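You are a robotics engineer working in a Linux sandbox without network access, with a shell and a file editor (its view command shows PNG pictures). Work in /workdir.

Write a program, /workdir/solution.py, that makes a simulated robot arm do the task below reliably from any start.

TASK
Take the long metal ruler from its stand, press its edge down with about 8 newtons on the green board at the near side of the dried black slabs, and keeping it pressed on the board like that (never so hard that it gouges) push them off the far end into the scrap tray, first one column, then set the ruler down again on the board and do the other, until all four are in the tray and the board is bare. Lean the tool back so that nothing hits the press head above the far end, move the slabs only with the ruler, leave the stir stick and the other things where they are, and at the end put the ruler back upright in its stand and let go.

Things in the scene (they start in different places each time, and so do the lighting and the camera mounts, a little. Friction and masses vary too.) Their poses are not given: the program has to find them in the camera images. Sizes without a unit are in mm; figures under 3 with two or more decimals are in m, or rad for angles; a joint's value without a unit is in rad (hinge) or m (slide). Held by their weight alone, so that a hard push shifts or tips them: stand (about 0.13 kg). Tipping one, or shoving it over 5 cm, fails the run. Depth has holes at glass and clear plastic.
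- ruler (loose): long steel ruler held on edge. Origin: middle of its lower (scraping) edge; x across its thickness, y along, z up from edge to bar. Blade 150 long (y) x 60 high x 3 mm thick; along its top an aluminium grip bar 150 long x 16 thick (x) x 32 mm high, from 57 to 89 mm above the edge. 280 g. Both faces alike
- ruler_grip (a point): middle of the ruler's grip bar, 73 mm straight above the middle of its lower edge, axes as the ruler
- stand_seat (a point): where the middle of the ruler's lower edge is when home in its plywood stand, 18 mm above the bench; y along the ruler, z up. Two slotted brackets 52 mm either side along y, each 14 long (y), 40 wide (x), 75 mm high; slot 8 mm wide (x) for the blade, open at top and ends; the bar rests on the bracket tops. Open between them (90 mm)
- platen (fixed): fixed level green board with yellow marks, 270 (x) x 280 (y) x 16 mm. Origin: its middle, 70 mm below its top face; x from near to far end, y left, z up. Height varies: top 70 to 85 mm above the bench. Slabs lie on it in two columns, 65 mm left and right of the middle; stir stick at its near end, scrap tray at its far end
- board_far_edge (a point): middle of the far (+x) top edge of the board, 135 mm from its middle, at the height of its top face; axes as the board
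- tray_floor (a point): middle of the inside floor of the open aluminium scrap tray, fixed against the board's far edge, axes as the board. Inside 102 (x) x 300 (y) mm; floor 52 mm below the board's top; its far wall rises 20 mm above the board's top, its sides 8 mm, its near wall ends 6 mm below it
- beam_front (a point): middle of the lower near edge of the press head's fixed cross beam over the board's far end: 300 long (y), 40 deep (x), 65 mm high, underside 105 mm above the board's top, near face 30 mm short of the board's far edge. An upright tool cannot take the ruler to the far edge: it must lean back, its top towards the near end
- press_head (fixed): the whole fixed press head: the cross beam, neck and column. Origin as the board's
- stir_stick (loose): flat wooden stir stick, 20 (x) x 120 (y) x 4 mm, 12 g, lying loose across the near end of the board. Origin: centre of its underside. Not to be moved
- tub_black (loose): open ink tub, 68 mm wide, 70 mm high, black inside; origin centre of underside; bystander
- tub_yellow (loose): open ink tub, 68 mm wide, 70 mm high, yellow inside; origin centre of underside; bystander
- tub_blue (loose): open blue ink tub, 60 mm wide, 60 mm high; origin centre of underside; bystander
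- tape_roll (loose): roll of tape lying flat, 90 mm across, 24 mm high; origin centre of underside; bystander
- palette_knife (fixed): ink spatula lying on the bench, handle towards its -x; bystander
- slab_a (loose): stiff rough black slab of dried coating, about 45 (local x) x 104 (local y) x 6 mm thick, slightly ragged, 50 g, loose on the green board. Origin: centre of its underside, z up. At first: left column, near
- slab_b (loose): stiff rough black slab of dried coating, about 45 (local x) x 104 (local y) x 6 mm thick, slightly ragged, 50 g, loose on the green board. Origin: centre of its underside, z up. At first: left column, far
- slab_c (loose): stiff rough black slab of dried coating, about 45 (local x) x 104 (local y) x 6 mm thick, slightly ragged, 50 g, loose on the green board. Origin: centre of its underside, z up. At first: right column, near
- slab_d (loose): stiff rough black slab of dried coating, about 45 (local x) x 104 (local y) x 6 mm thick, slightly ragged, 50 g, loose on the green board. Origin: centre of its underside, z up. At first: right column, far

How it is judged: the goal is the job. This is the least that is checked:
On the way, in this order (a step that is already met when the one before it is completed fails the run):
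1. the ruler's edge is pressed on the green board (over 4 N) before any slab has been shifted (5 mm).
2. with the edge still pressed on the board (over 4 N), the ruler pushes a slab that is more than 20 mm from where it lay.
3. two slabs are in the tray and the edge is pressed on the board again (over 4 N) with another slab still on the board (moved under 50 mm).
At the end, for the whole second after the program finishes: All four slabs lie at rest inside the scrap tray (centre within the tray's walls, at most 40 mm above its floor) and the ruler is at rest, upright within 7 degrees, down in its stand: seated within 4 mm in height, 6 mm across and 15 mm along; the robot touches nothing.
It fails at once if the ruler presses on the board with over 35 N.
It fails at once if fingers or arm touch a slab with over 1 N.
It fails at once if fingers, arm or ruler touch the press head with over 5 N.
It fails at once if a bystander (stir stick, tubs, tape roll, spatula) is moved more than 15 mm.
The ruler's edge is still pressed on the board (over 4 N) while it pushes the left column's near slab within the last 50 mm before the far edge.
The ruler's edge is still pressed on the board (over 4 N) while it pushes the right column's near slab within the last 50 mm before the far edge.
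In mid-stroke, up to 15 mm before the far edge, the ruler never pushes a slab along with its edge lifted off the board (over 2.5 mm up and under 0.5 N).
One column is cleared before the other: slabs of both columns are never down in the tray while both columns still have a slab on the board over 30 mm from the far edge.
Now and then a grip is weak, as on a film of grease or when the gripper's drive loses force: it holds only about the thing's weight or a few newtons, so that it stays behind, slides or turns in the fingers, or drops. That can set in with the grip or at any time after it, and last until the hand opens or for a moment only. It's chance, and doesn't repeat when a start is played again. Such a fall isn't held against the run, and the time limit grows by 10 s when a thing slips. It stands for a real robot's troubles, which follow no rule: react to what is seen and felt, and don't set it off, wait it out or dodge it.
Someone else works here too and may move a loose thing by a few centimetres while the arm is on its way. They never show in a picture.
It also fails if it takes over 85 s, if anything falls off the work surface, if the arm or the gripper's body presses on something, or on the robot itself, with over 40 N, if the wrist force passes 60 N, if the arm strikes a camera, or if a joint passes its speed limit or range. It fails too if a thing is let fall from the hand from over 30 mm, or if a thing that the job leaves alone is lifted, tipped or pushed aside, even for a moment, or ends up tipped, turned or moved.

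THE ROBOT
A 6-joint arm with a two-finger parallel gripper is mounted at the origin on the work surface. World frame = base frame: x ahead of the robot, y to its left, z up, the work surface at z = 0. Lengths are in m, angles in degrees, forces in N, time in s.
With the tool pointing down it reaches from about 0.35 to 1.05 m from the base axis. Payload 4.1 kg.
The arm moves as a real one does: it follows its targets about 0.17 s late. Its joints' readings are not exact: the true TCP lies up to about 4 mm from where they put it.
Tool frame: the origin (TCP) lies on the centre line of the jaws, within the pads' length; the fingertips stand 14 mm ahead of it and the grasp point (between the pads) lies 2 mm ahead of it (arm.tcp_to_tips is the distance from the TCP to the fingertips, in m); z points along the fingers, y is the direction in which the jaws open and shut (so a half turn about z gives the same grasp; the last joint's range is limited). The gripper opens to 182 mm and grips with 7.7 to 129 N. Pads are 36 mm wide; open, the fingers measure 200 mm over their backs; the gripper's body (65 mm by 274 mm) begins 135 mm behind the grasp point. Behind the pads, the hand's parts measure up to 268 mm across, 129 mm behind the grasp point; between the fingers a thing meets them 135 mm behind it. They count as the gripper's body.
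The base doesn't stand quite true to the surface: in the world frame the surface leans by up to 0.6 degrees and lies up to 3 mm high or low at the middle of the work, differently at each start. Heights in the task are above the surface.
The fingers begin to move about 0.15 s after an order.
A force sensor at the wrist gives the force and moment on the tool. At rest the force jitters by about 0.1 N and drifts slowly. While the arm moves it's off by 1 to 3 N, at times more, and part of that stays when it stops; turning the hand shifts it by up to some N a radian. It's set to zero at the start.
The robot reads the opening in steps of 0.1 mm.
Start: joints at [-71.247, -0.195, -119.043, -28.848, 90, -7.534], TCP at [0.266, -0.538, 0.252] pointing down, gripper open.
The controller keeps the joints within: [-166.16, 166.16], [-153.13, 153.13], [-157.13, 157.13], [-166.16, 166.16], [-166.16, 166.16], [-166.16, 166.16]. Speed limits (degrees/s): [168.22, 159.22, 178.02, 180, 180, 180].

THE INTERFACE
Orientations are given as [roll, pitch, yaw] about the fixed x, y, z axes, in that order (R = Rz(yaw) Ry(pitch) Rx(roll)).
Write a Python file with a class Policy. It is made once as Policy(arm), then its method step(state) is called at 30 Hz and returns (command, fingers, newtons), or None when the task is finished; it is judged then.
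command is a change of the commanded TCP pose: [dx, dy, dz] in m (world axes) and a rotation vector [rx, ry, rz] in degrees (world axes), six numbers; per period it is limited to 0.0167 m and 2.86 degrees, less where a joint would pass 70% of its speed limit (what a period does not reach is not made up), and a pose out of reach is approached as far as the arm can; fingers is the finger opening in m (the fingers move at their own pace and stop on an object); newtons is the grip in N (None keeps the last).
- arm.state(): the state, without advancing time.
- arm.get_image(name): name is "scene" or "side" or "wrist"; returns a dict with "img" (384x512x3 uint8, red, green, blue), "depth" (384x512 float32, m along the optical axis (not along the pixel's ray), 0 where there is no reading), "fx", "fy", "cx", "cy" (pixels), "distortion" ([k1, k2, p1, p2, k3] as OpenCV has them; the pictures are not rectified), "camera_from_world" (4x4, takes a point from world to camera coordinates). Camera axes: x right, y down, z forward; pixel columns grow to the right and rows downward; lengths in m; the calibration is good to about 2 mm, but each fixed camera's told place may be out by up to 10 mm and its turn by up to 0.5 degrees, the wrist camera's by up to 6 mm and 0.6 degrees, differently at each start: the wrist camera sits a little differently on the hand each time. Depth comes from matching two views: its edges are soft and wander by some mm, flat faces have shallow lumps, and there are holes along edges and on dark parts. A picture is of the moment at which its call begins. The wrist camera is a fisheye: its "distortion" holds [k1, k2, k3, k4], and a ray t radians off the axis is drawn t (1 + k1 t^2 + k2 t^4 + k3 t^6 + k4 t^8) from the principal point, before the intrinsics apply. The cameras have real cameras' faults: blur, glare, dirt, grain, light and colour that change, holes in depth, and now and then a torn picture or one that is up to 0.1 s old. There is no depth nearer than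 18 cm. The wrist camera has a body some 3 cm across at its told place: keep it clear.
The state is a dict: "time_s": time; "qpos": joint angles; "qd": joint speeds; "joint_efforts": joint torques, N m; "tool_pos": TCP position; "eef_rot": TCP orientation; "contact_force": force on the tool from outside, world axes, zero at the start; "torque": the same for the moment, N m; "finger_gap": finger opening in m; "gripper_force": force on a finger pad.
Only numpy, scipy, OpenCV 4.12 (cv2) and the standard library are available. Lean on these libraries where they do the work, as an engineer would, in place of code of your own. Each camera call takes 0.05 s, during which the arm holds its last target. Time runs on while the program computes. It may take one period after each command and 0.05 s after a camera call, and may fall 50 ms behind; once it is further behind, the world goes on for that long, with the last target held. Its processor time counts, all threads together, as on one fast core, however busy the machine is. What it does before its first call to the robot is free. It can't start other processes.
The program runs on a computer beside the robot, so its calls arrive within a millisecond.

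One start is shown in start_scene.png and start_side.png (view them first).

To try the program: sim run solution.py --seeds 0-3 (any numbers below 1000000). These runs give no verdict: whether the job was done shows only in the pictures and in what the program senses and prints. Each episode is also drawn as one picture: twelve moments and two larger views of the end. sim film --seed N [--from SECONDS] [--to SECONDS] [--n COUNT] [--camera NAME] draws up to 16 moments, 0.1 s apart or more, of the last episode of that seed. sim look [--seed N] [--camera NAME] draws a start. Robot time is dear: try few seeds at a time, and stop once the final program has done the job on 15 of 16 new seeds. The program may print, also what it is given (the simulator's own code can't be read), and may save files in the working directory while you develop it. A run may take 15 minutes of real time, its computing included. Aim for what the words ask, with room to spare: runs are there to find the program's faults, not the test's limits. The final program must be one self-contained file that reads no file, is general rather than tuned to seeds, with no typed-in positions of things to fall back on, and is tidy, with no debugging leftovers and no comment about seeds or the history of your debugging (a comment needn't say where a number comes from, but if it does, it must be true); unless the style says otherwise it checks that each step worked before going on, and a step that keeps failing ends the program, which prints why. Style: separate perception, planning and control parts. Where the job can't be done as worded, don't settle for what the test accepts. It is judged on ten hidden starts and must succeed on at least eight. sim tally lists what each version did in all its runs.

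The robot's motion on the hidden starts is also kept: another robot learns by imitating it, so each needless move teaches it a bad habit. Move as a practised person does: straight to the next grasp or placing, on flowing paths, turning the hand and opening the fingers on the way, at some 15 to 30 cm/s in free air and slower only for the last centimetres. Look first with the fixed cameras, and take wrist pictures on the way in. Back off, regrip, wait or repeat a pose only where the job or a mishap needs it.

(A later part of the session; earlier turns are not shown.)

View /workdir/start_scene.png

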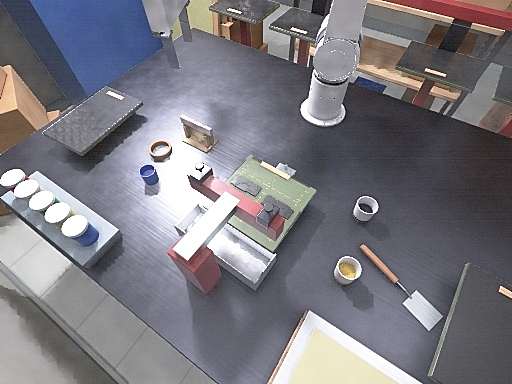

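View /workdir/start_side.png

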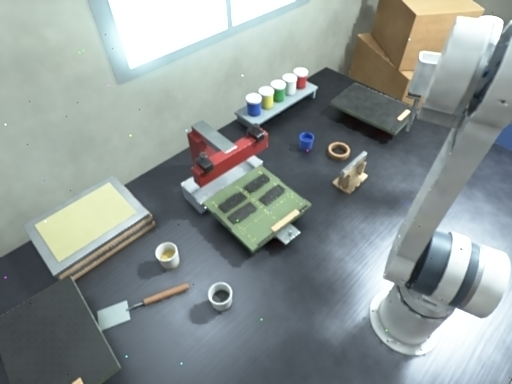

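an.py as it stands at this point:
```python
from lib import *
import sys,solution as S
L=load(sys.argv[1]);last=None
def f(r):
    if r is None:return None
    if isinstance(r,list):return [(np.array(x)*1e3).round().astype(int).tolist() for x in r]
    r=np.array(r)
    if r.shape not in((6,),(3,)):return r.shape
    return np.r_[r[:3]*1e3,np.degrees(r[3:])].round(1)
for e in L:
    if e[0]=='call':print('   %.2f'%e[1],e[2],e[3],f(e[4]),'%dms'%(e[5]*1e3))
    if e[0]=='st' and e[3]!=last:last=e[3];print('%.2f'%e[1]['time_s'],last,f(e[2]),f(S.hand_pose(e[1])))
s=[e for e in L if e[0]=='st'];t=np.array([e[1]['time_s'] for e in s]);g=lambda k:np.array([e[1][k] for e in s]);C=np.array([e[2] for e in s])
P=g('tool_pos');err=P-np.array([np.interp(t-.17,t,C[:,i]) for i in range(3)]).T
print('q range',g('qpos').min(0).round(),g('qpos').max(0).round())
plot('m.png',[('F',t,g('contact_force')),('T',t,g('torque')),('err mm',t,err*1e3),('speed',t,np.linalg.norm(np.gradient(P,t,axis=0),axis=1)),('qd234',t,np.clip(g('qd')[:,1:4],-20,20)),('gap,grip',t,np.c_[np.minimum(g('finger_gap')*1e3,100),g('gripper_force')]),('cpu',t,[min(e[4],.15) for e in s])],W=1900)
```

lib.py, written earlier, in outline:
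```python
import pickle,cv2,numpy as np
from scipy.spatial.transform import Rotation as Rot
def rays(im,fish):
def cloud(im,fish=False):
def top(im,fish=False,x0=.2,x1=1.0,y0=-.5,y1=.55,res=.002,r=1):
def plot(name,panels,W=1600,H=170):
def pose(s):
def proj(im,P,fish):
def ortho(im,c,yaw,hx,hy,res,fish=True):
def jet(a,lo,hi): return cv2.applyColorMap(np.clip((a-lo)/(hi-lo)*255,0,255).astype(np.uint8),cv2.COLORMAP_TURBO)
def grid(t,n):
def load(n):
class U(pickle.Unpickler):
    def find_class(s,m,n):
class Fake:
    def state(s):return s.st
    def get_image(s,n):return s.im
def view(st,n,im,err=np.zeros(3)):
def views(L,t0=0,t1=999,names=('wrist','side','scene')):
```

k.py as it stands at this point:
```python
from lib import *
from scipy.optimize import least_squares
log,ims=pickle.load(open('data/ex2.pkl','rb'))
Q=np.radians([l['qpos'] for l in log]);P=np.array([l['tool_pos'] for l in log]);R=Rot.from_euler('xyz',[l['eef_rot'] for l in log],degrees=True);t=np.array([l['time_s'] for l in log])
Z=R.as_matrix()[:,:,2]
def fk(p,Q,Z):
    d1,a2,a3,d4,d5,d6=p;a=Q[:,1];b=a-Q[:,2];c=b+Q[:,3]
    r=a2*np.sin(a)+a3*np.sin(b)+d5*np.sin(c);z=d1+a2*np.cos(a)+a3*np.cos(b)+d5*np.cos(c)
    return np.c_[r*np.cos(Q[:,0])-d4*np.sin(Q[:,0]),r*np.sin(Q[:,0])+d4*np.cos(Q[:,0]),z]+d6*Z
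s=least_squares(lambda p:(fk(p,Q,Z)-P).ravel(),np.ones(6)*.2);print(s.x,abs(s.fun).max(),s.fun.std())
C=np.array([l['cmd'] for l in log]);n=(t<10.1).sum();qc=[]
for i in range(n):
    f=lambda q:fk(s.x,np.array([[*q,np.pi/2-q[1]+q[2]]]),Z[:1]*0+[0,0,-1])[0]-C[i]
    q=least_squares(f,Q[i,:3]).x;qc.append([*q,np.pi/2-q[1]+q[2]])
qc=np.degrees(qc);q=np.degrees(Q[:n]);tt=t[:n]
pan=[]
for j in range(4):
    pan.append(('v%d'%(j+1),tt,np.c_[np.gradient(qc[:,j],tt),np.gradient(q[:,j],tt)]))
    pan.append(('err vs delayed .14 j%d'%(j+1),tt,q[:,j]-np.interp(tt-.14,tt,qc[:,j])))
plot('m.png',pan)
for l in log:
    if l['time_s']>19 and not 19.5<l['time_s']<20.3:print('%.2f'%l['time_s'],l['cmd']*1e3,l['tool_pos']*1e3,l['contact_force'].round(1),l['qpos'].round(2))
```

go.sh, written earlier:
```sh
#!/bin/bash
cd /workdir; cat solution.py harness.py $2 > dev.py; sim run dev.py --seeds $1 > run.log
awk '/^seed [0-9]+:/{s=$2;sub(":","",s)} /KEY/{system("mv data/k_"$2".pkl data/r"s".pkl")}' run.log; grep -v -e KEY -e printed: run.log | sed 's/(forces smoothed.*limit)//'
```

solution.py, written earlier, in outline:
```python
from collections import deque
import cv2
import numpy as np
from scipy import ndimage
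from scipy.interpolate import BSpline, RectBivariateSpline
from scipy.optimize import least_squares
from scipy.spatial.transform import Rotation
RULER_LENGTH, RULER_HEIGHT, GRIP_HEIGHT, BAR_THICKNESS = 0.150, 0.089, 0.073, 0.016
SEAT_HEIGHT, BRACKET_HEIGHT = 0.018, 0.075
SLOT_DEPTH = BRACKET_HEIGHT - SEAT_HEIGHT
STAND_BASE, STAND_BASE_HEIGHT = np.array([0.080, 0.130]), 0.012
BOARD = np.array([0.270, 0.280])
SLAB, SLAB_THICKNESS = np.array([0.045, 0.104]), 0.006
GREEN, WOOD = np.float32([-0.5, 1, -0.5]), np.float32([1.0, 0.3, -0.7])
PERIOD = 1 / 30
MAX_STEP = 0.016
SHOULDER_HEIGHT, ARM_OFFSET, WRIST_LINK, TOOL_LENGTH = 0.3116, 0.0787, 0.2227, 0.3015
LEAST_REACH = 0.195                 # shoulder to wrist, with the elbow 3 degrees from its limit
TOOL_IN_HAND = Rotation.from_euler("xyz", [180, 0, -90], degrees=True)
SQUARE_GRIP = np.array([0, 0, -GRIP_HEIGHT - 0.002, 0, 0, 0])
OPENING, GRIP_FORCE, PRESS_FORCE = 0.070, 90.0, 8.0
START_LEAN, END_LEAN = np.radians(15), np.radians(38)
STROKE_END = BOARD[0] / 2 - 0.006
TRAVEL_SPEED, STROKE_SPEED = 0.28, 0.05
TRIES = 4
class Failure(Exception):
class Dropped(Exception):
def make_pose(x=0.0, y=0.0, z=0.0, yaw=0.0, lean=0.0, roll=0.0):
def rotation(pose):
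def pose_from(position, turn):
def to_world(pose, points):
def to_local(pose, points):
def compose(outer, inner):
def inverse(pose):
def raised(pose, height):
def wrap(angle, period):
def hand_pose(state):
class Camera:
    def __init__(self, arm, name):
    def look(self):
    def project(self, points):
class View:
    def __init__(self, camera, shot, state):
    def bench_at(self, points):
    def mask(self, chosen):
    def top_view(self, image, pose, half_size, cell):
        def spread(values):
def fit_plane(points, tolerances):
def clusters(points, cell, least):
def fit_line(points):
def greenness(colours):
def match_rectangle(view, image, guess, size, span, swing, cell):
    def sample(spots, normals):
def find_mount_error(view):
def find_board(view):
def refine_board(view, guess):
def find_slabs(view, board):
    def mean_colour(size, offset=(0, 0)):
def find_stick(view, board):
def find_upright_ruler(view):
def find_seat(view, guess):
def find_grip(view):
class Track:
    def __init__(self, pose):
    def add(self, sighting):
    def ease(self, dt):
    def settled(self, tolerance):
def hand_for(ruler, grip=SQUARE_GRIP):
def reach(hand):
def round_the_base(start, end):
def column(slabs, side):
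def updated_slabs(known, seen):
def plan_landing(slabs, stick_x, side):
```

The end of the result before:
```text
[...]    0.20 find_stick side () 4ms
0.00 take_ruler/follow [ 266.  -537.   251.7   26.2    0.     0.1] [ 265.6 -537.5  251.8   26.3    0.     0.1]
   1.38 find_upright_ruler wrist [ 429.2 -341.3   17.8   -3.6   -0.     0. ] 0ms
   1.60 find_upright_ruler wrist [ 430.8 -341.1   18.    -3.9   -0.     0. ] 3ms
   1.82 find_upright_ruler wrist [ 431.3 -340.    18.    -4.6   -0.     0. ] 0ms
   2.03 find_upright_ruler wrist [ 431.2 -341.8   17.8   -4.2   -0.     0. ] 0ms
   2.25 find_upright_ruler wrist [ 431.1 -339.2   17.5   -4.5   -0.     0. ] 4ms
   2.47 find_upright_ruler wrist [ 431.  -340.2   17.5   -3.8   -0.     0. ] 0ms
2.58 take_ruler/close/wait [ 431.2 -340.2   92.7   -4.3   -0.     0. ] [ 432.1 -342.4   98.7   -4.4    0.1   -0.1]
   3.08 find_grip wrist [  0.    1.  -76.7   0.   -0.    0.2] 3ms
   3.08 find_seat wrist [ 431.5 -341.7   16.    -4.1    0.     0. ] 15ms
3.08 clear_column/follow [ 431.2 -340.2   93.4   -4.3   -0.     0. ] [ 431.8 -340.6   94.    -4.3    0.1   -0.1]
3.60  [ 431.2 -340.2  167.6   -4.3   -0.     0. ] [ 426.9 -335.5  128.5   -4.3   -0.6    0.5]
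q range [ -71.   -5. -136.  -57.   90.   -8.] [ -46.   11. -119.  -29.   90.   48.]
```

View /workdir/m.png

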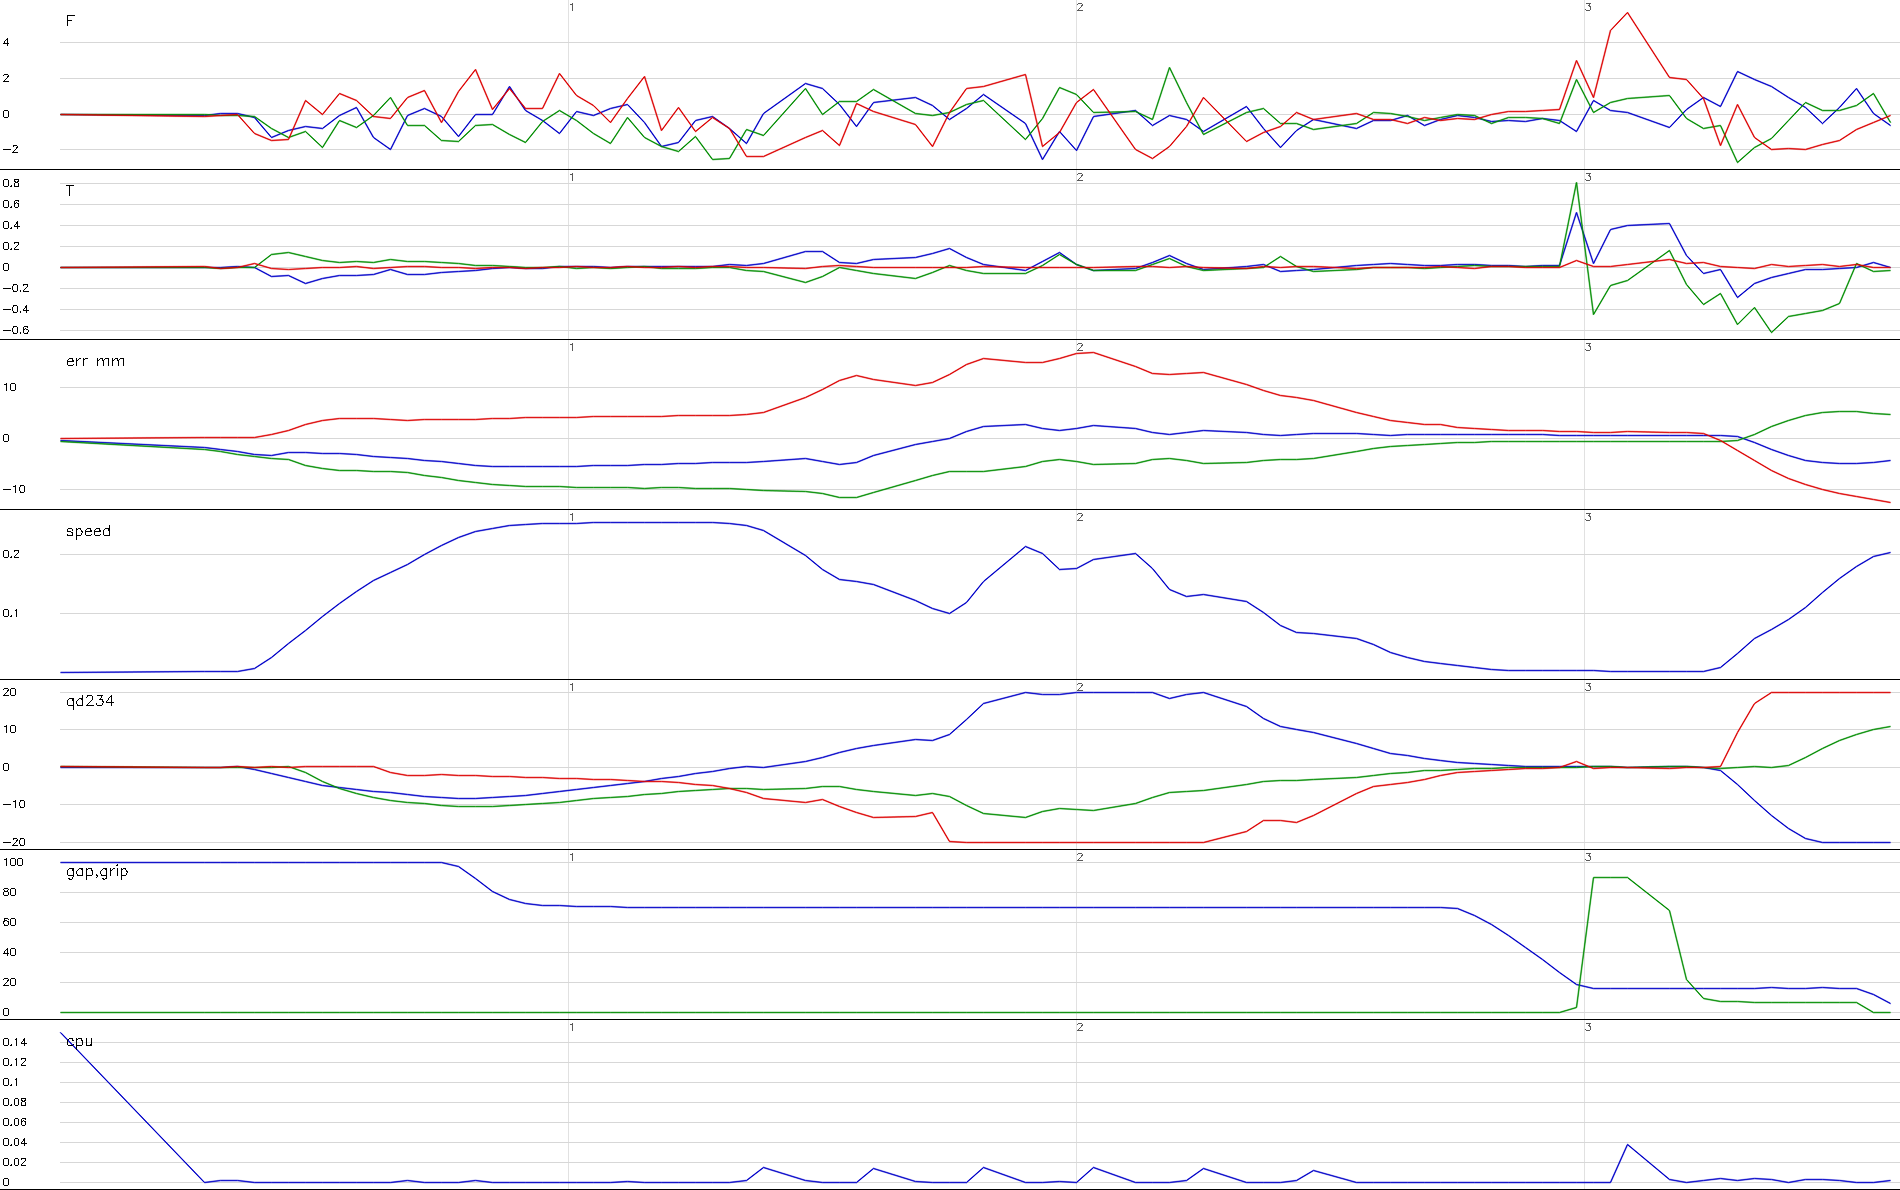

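```bash
cd /workdir; cp data/r2.pkl data/rweak1.pkl; ./go.sh 1; python3 an.py 1
```

View /workdir/m.png

```text
seed 1: ran (28.88 s)
  peaks : {'wrist_N': 9.68, 'joint_speed': 0.41}
seed 1 drawn, picture: /workdir/pics/film_10_1.png
1 run
   0.00 find_mount_error wrist [-5.4 -1.6 -0. ] 0ms
   0.05 find_mount_error wrist [-5.5 -1.5 -0. ] 0ms
   0.10 find_mount_error wrist [-5.5 -1.7 -0. ] 3ms
   0.20 find_board side [577.8  42.3  68.5  10.3   0.    0. ] 3ms
   0.20 find_board scene None 3ms
   0.20 find_upright_ruler side [434.  346.3  11.7  17.9  -0.    0. ] 3ms
   0.20 find_upright_ruler scene [452.9 353.5  12.7  15.9  -0.    0. ] 0ms
   0.20 refine_board side [573.2  45.6  69.2   9.1  -0.    0. ] 14ms
   0.20 find_slabs side [[-4, 65], [0, -69], [62, 61], [72, -65]] 3ms
   0.20 find_stick side () 3ms
0.00 take_ruler/follow [ 265.9 -536.9  251.8   26.3    0.     0.1] [ 265.6 -537.5  251.8   26.3    0.     0.1]
   3.58 find_upright_ruler wrist None 0ms
   3.80 find_upright_ruler wrist [437.4 356.   20.8  17.   -0.    0. ] 0ms
   4.02 find_upright_ruler wrist [437.1 357.4  20.9  17.9  -0.    0. ] 0ms
   4.23 find_upright_ruler wrist [437.5 356.3  21.   17.2  -0.    0. ] 3ms
   4.45 find_upright_ruler wrist [437.3 357.1  21.4  17.4  -0.    0. ] 0ms
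   4.67 find_upright_ruler wrist [437.9 355.6  21.5  16.4  -0.    0. ] 0ms
4.85 take_ruler/close/wait [437.4 356.5  96.2  17.3  -0.    0. ] [438.2 357.3 102.2  17.3   0.1   0. ]
   5.35 find_grip wrist [  0.   -2.2 -76.4   0.   -0.   -0.6] 0ms
   5.35 find_seat wrist [437.7 353.7  19.9  17.1   0.    0. ] 11ms
5.35 clear_column/follow [437.4 356.5  96.9  17.3  -0.    0. ] [437.5 356.9  97.6  17.3   0.    0. ]
   6.80 find_grip wrist [  0.   15.9 -74.    0.   -0.   -0.3] 3ms
   6.80 refine_board wrist [581.7  47.1  75.    9.5  -0.    0. ] 14ms
   6.80 find_slabs wrist [[-6, 65], [-2, -67], [60, 61], [70, -63]] 7ms
   7.02 find_grip wrist [  0.   -0.1 -75.4   0.   -0.    0.9] 0ms
   7.02 refine_board wrist [582.3  46.9  75.    9.7  -0.    0. ] 15ms
   7.02 find_slabs wrist [[-8, 67], [-4, -67], [60, 63], [70, -63]] 3ms
   7.23 find_grip wrist [  0.   -0.4 -75.7   0.   -0.    0.6] 3ms
   7.23 refine_board wrist [581.5  47.   75.6   9.7  -0.    0. ] 11ms
   7.23 find_slabs wrist [[-8, 65], [-4, -67], [60, 63], [70, -63]] 7ms
   7.45 find_grip wrist [  0.    0.1 -75.3   0.   -0.    1. ] 3ms
   7.45 refine_board wrist [581.4  46.4  75.5  10.   -0.    0. ] 12ms
   7.45 find_slabs wrist [[-8, 67], [-4, -67], [60, 65], [70, -65]] 3ms
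7.93 clear_column/scrape [489.9 107.5 153.2   9.7  15.    0. ] [486.3 109.9 155.7  10.   14.6  -0.4]
14.03 clear_column/wait [649.7 134.8 134.3   9.7  38.   -0. ] [648.2 132.4 135.6   9.6  37.6  -0.1]
   14.13 refine_board wrist None 11ms
   14.13 find_slabs wrist [[-4, -69], [70, -65]] 7ms
14.13 clear_column/follow [649.4 134.7 134.8   9.7  37.9  -0. ] [649.8 132.7 135.3   9.6  37.9  -0. ]
   15.15 find_grip wrist [  0.   -1.  -75.4   0.   -0.    0.4] 0ms
   15.15 refine_board wrist [581.   46.7  74.4  10.4  -0.    0. ] 11ms
   15.15 find_slabs wrist [[68, -65]] 7ms
   15.37 find_grip wrist [  0.   -1.  -75.3   0.   -0.    0.3] 3ms
   15.37 refine_board wrist [580.4  46.6  74.3  10.1  -0.    0. ] 7ms
   15.37 find_slabs wrist [[70, -65]] 7ms
   15.58 find_grip wrist [  0.   -1.5 -75.8   0.   -0.   -0.1] 4ms
   15.58 refine_board wrist [579.6  46.5  74.5  10.5  -0.    0. ] 7ms
   15.58 find_slabs wrist [[70, -65]] 7ms
   15.80 find_grip wrist [  0.   -1.4 -75.7   0.   -0.   -0. ] 3ms
   15.80 refine_board wrist [578.8  47.2  74.7   9.7  -0.    0. ] 7ms
   15.80 find_slabs wrist [[-2, -67], [72, -63]] 7ms
   16.02 find_grip wrist [  0.   -2.2 -76.3   0.   -0.   -0.6] 4ms
   16.02 refine_board wrist [577.   46.1  75.6  10.6  -0.    0. ] 11ms
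   16.02 find_slabs wrist [[72, -65]] 7ms
16.33 clear_column/scrape [517.5 -29.8 152.3  10.4  15.    0. ] [513.6 -33.5 153.6  10.1  14.6   0. ]
22.03 clear_column/wait [671.1  -1.4 134.4  10.4  38.   -0. ] [669.1  -2.3 135.5  10.5  37.5  -0.1]
   22.17 refine_board wrist None 7ms
   22.17 find_slabs wrist [] 3ms
22.17 put_back/follow [670.8  -1.5 134.8  10.4  37.9  -0. ] [671.1  -1.9 135.1  10.5  37.9  -0.1]
   24.22 find_grip wrist [  0.   -0.8 -75.5   0.   -0.    0.4] 3ms
   24.22 find_seat wrist None 8ms
   24.37 find_grip wrist [  0.   -0.3 -75.    0.   -0.    0.6] 3ms
   24.37 find_seat wrist None 7ms
   24.52 find_grip wrist [  0.   -2.  -76.    0.   -0.   -0.4] 3ms
   24.52 find_seat wrist [431.4 351.8  19.9  16.8   0.    0. ] 11ms
   24.67 find_grip wrist [  0.   -4.  -72.6   0.   -0.   -0.2] 4ms
   24.67 find_seat wrist [431.  351.6  19.9  17.5   0.    0. ] 11ms
   24.82 find_grip wrist [  0.   -1.6 -75.6   0.   -0.   -0.1] 3ms
   24.82 find_seat wrist [432.  351.9  19.9  17.1   0.    0. ] 11ms
24.93 put_back/lower/follow [430.9 353.9 157.7  17.1  -0.    0. ] [434.5 355.4 164.7  17.    0.1   0.1]
26.47 put_back/release/wait [430.8 353.9  96.2  17.1  -0.    0. ] [430.5 353.2  99.4  17.1  -0.1  -0.1]
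26.70 put_back/move/follow [430.8 353.9  96.9  17.1  -0.    0. ] [431.4 353.8  97.8  17.1   0.1  -0.1]
   27.53 find_upright_ruler wrist [431.2 352.6  21.4  17.   -0.    0. ] 0ms
   27.53 find_seat wrist [431.1 351.1  19.9  17.3   0.    0. ] 11ms
27.53  [430.8 353.9 156.2  17.1  -0.    0. ] [429.6 352.7 151.9  17.1  -0.1  -0.1]
q range [ -71.  -24. -152. -126.   89.   -8.] [  31.   39. -119.  -24.  104.  104.]
```

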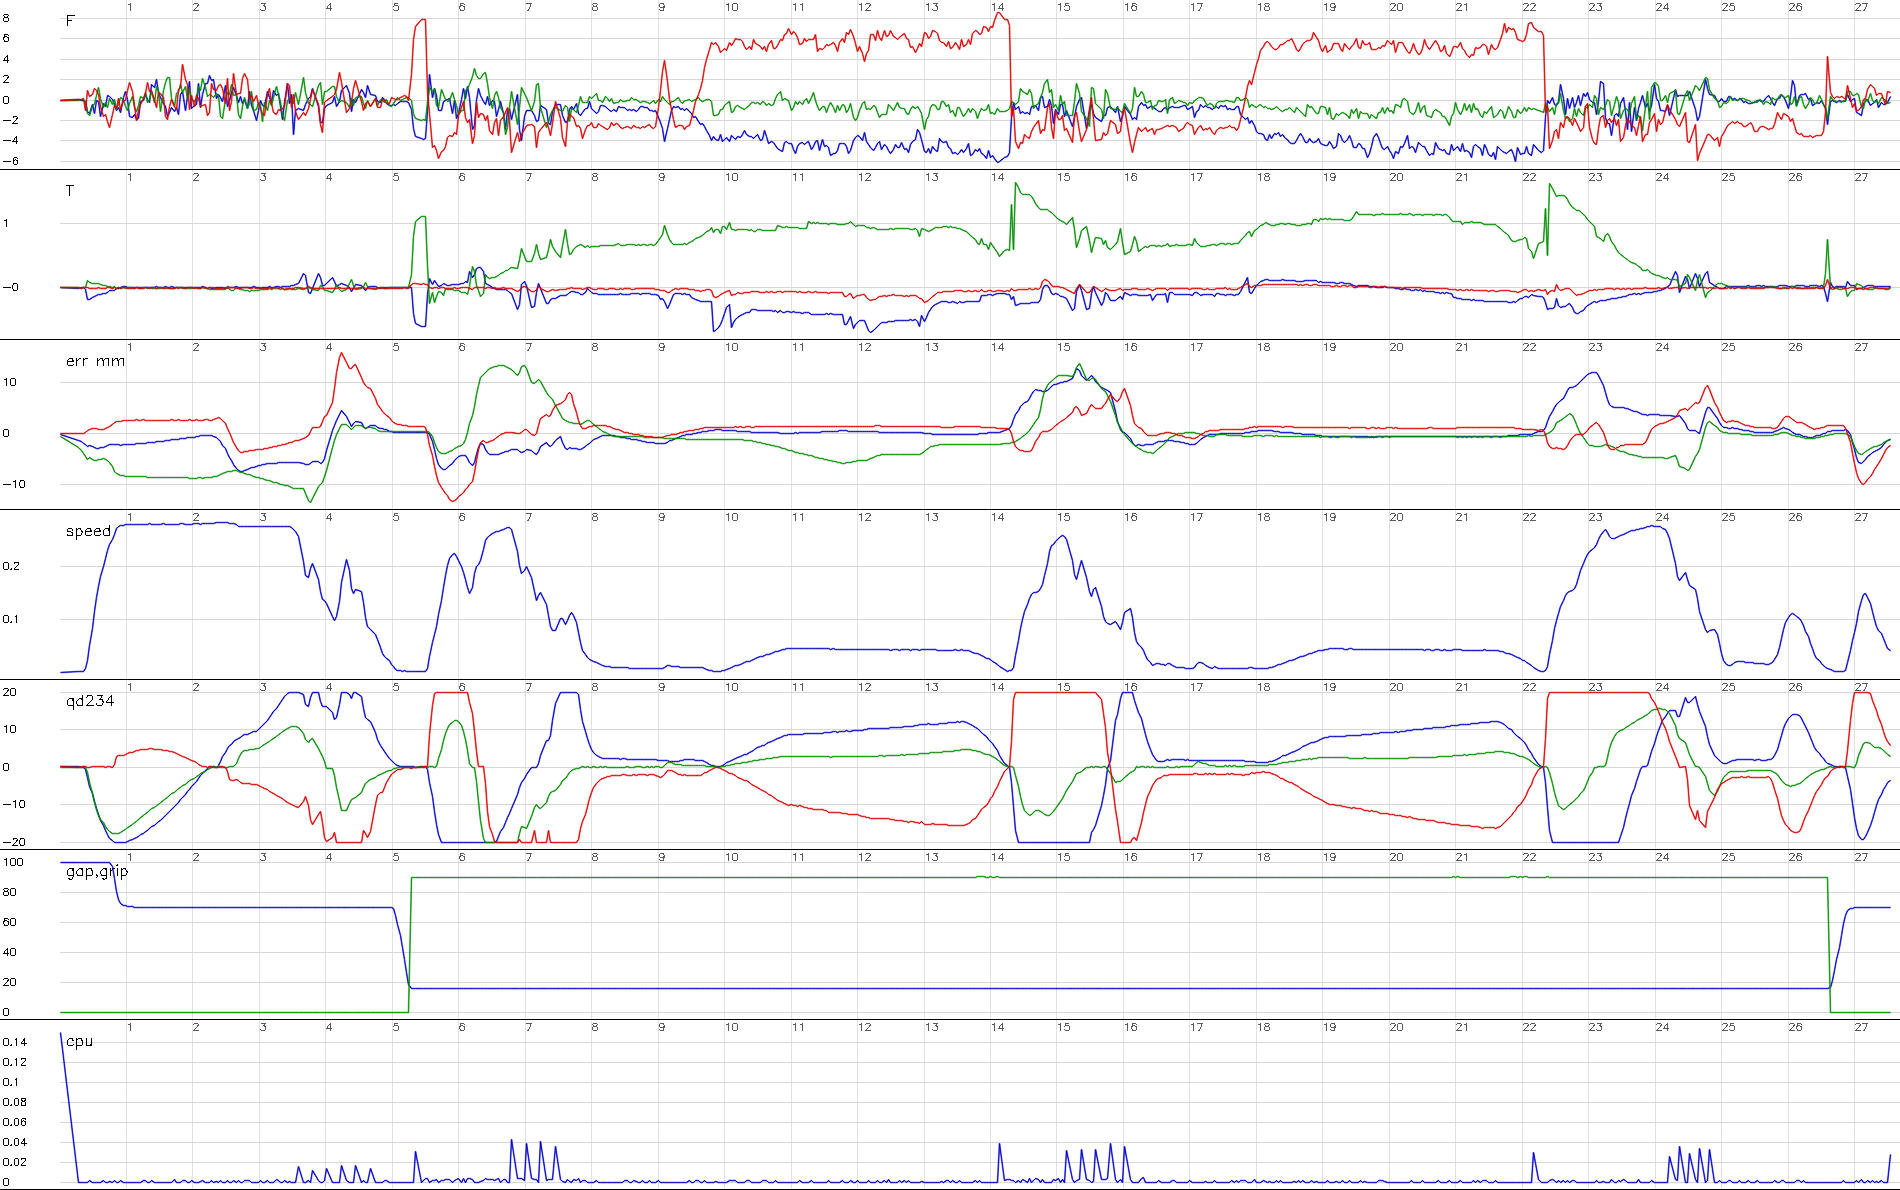

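View /workdir/pics/film_10_1.png

```bash
cd /workdir; cp data/r1.pkl data/rnom1.pkl; cat > k.py <<'E'
from lib import *
import solution as S
from scipy.optimize import least_squares
s=[e for e in load('nom1') if e[0]=='st'];t=np.array([e[1]['time_s'] for e in s]);Q=np.radians([e[1]['qpos'] for e in s]);C=np.array([e[2] for e in s])
H=np.array([S.hand_pose(e[1]) for e in s]);Z=np.array([S.rotation(h).apply([0,0,-1]) for h in H])
def fk(p,Q,Z):
    d1,a2,a3,d4,d5,d6=p;a=Q[:,1];b=a-Q[:,2];c=b+Q[:,3]
    r=a2*np.sin(a)+a3*np.sin(b)+d5*np.sin(c);z=d1+a2*np.cos(a)+a3*np.cos(b)+d5*np.cos(c)
    return np.c_[r*np.cos(Q[:,0])-d4*np.sin(Q[:,0]),r*np.sin(Q[:,0])+d4*np.cos(Q[:,0]),z]+d6*Z
p=least_squares(lambda p:(fk(p,Q,Z)-H[:,:3]).ravel(),np.ones(6)*.2).x;print(p.tolist());d1,a2,a3,d4,d5,d6=p
def ik(h):
    R=S.rotation(h);c=h[:3]+R.apply([0,0,d6]);q1=np.arctan2(c[1],c[0])-np.arcsin(d4/np.hypot(*c[:2]))
    a,b,g=(Rot.from_euler('z',-q1)*R).as_euler('YXZ')
    r=np.sqrt(c[0]**2+c[1]**2-d4**2)-d5*np.cos(a);z=c[2]-d1+d5*np.sin(a)
    e=np.arccos((r*r+z*z-a2*a2-a3*a3)/2/a2/a3);q2=np.arctan2(r,z)-np.arctan2(a3*np.sin(e),a2+a3*np.cos(e))
    return np.array([q1,q2,-e,a+np.pi/2-q2-e,b+np.pi/2,np.pi/2-g])
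print(abs(np.array([ik(h) for h in H])-Q).max(0))
qc=np.degrees([ik(c) for c in C]);q=np.degrees(Q);tc=np.r_[t[1:]-1/30,t[-1]]
dt=.004;T=np.arange(0,t[-1],dt);from scipy.signal import lfilter
def sim(p,j):
    D,tf,td,ki,F=p;r=np.interp(T-D,np.c_[tc,tc+1/30-1e-6].ravel(),np.c_[np.r_[q[0,j],qc[:-1,j]],qc[:,j]].ravel());a=dt/(tf+dt);r=lfilter([a],[1,a-1],r-r[0])+r[0]
    x=r[0];I=0;o=[]
    for ri in r.tolist():
        e=ri-x;I+=ki*e*dt;u=e+I
        if u>F:x+=(u-F)/td*dt
        elif u<-F:x+=(u+F)/td*dt
        o.append(x)
    return np.interp(t,T,o)
pan=[]
for j in range(6):
    f=least_squares(lambda p:(sim(p,j)-q[:,j])[30:],[.08,.04,.03,1,.15],bounds=([0,.001,.005,0,0],[.3,.3,.3,20,1]),loss='soft_l1',f_scale=.03,diff_step=1e-3,x_scale=[.02,.02,.02,1,.1]);print(j+1,f.x,f.fun.std())
    g=least_squares(lambda p:(sim([*p,.01,0,0],j)-q[:,j]),[.08,.04],loss='soft_l1',f_scale=.03);print(g.x)
    pan.append(('j%d err, model, vel/50'%(j+1),t,np.c_[-g.fun,sim(f.x,j)-g.fun-q[:,j],np.clip(np.gradient(q[:,j],t)/50,-.4,.4)]))
plot('m.png',pan,W=1900,H=200)
E
python3 k.py
```

View /workdir/m.png

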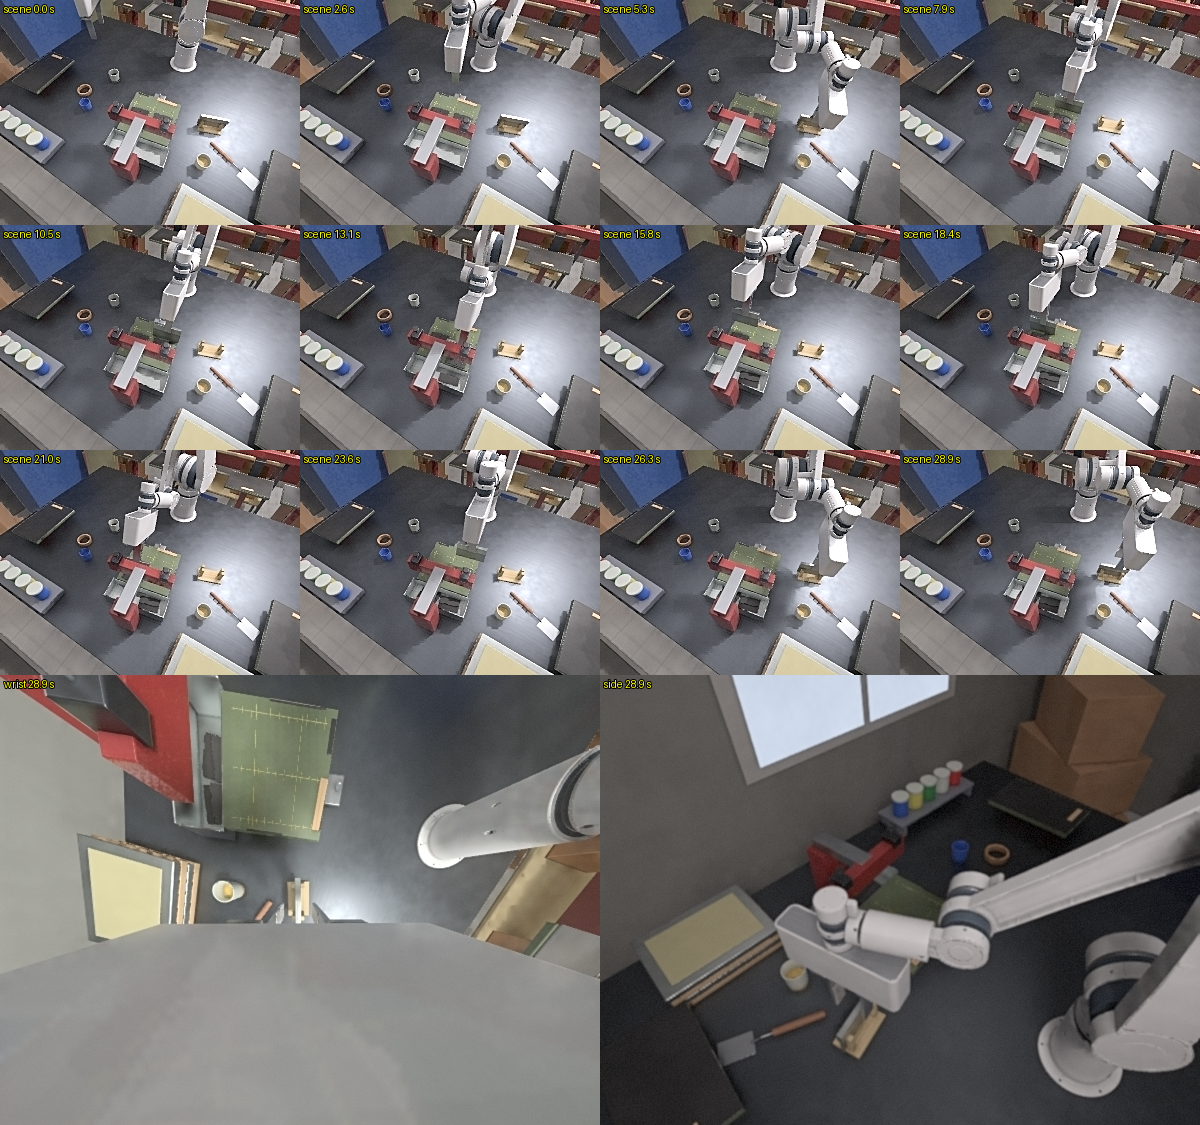

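```text
[0.31158, 0.44826, 0.42654, 0.0787, 0.22273999999999997, 0.30154]
[0. 0. 0. 0. 0. 0.]
1 [0.0761 0.0913 0.005  0.9361 0.4758] 0.13817796121280387
[0.0897 0.0706]
2 [0.0787 0.0611 0.029  0.0642 0.2064] 0.127378734459583
[0.0993 0.0679]
3 [0.0588 0.1048 0.005  2.1454 0.3533] 0.17927922236847244
[0.0892 0.0743]
4 [0.0606 0.0925 0.0109 0.0584 0.2557] 0.0904951688023605
[0.0649 0.098 ]
5 [0.0453 0.1335 0.005  0.3406 0.2269] 0.10058103312393281
[0.046  0.1513]
6 [0.0535 0.1085 0.005  0.6274 0.1746] 0.05849614983748525
[0.0626 0.0928]
```

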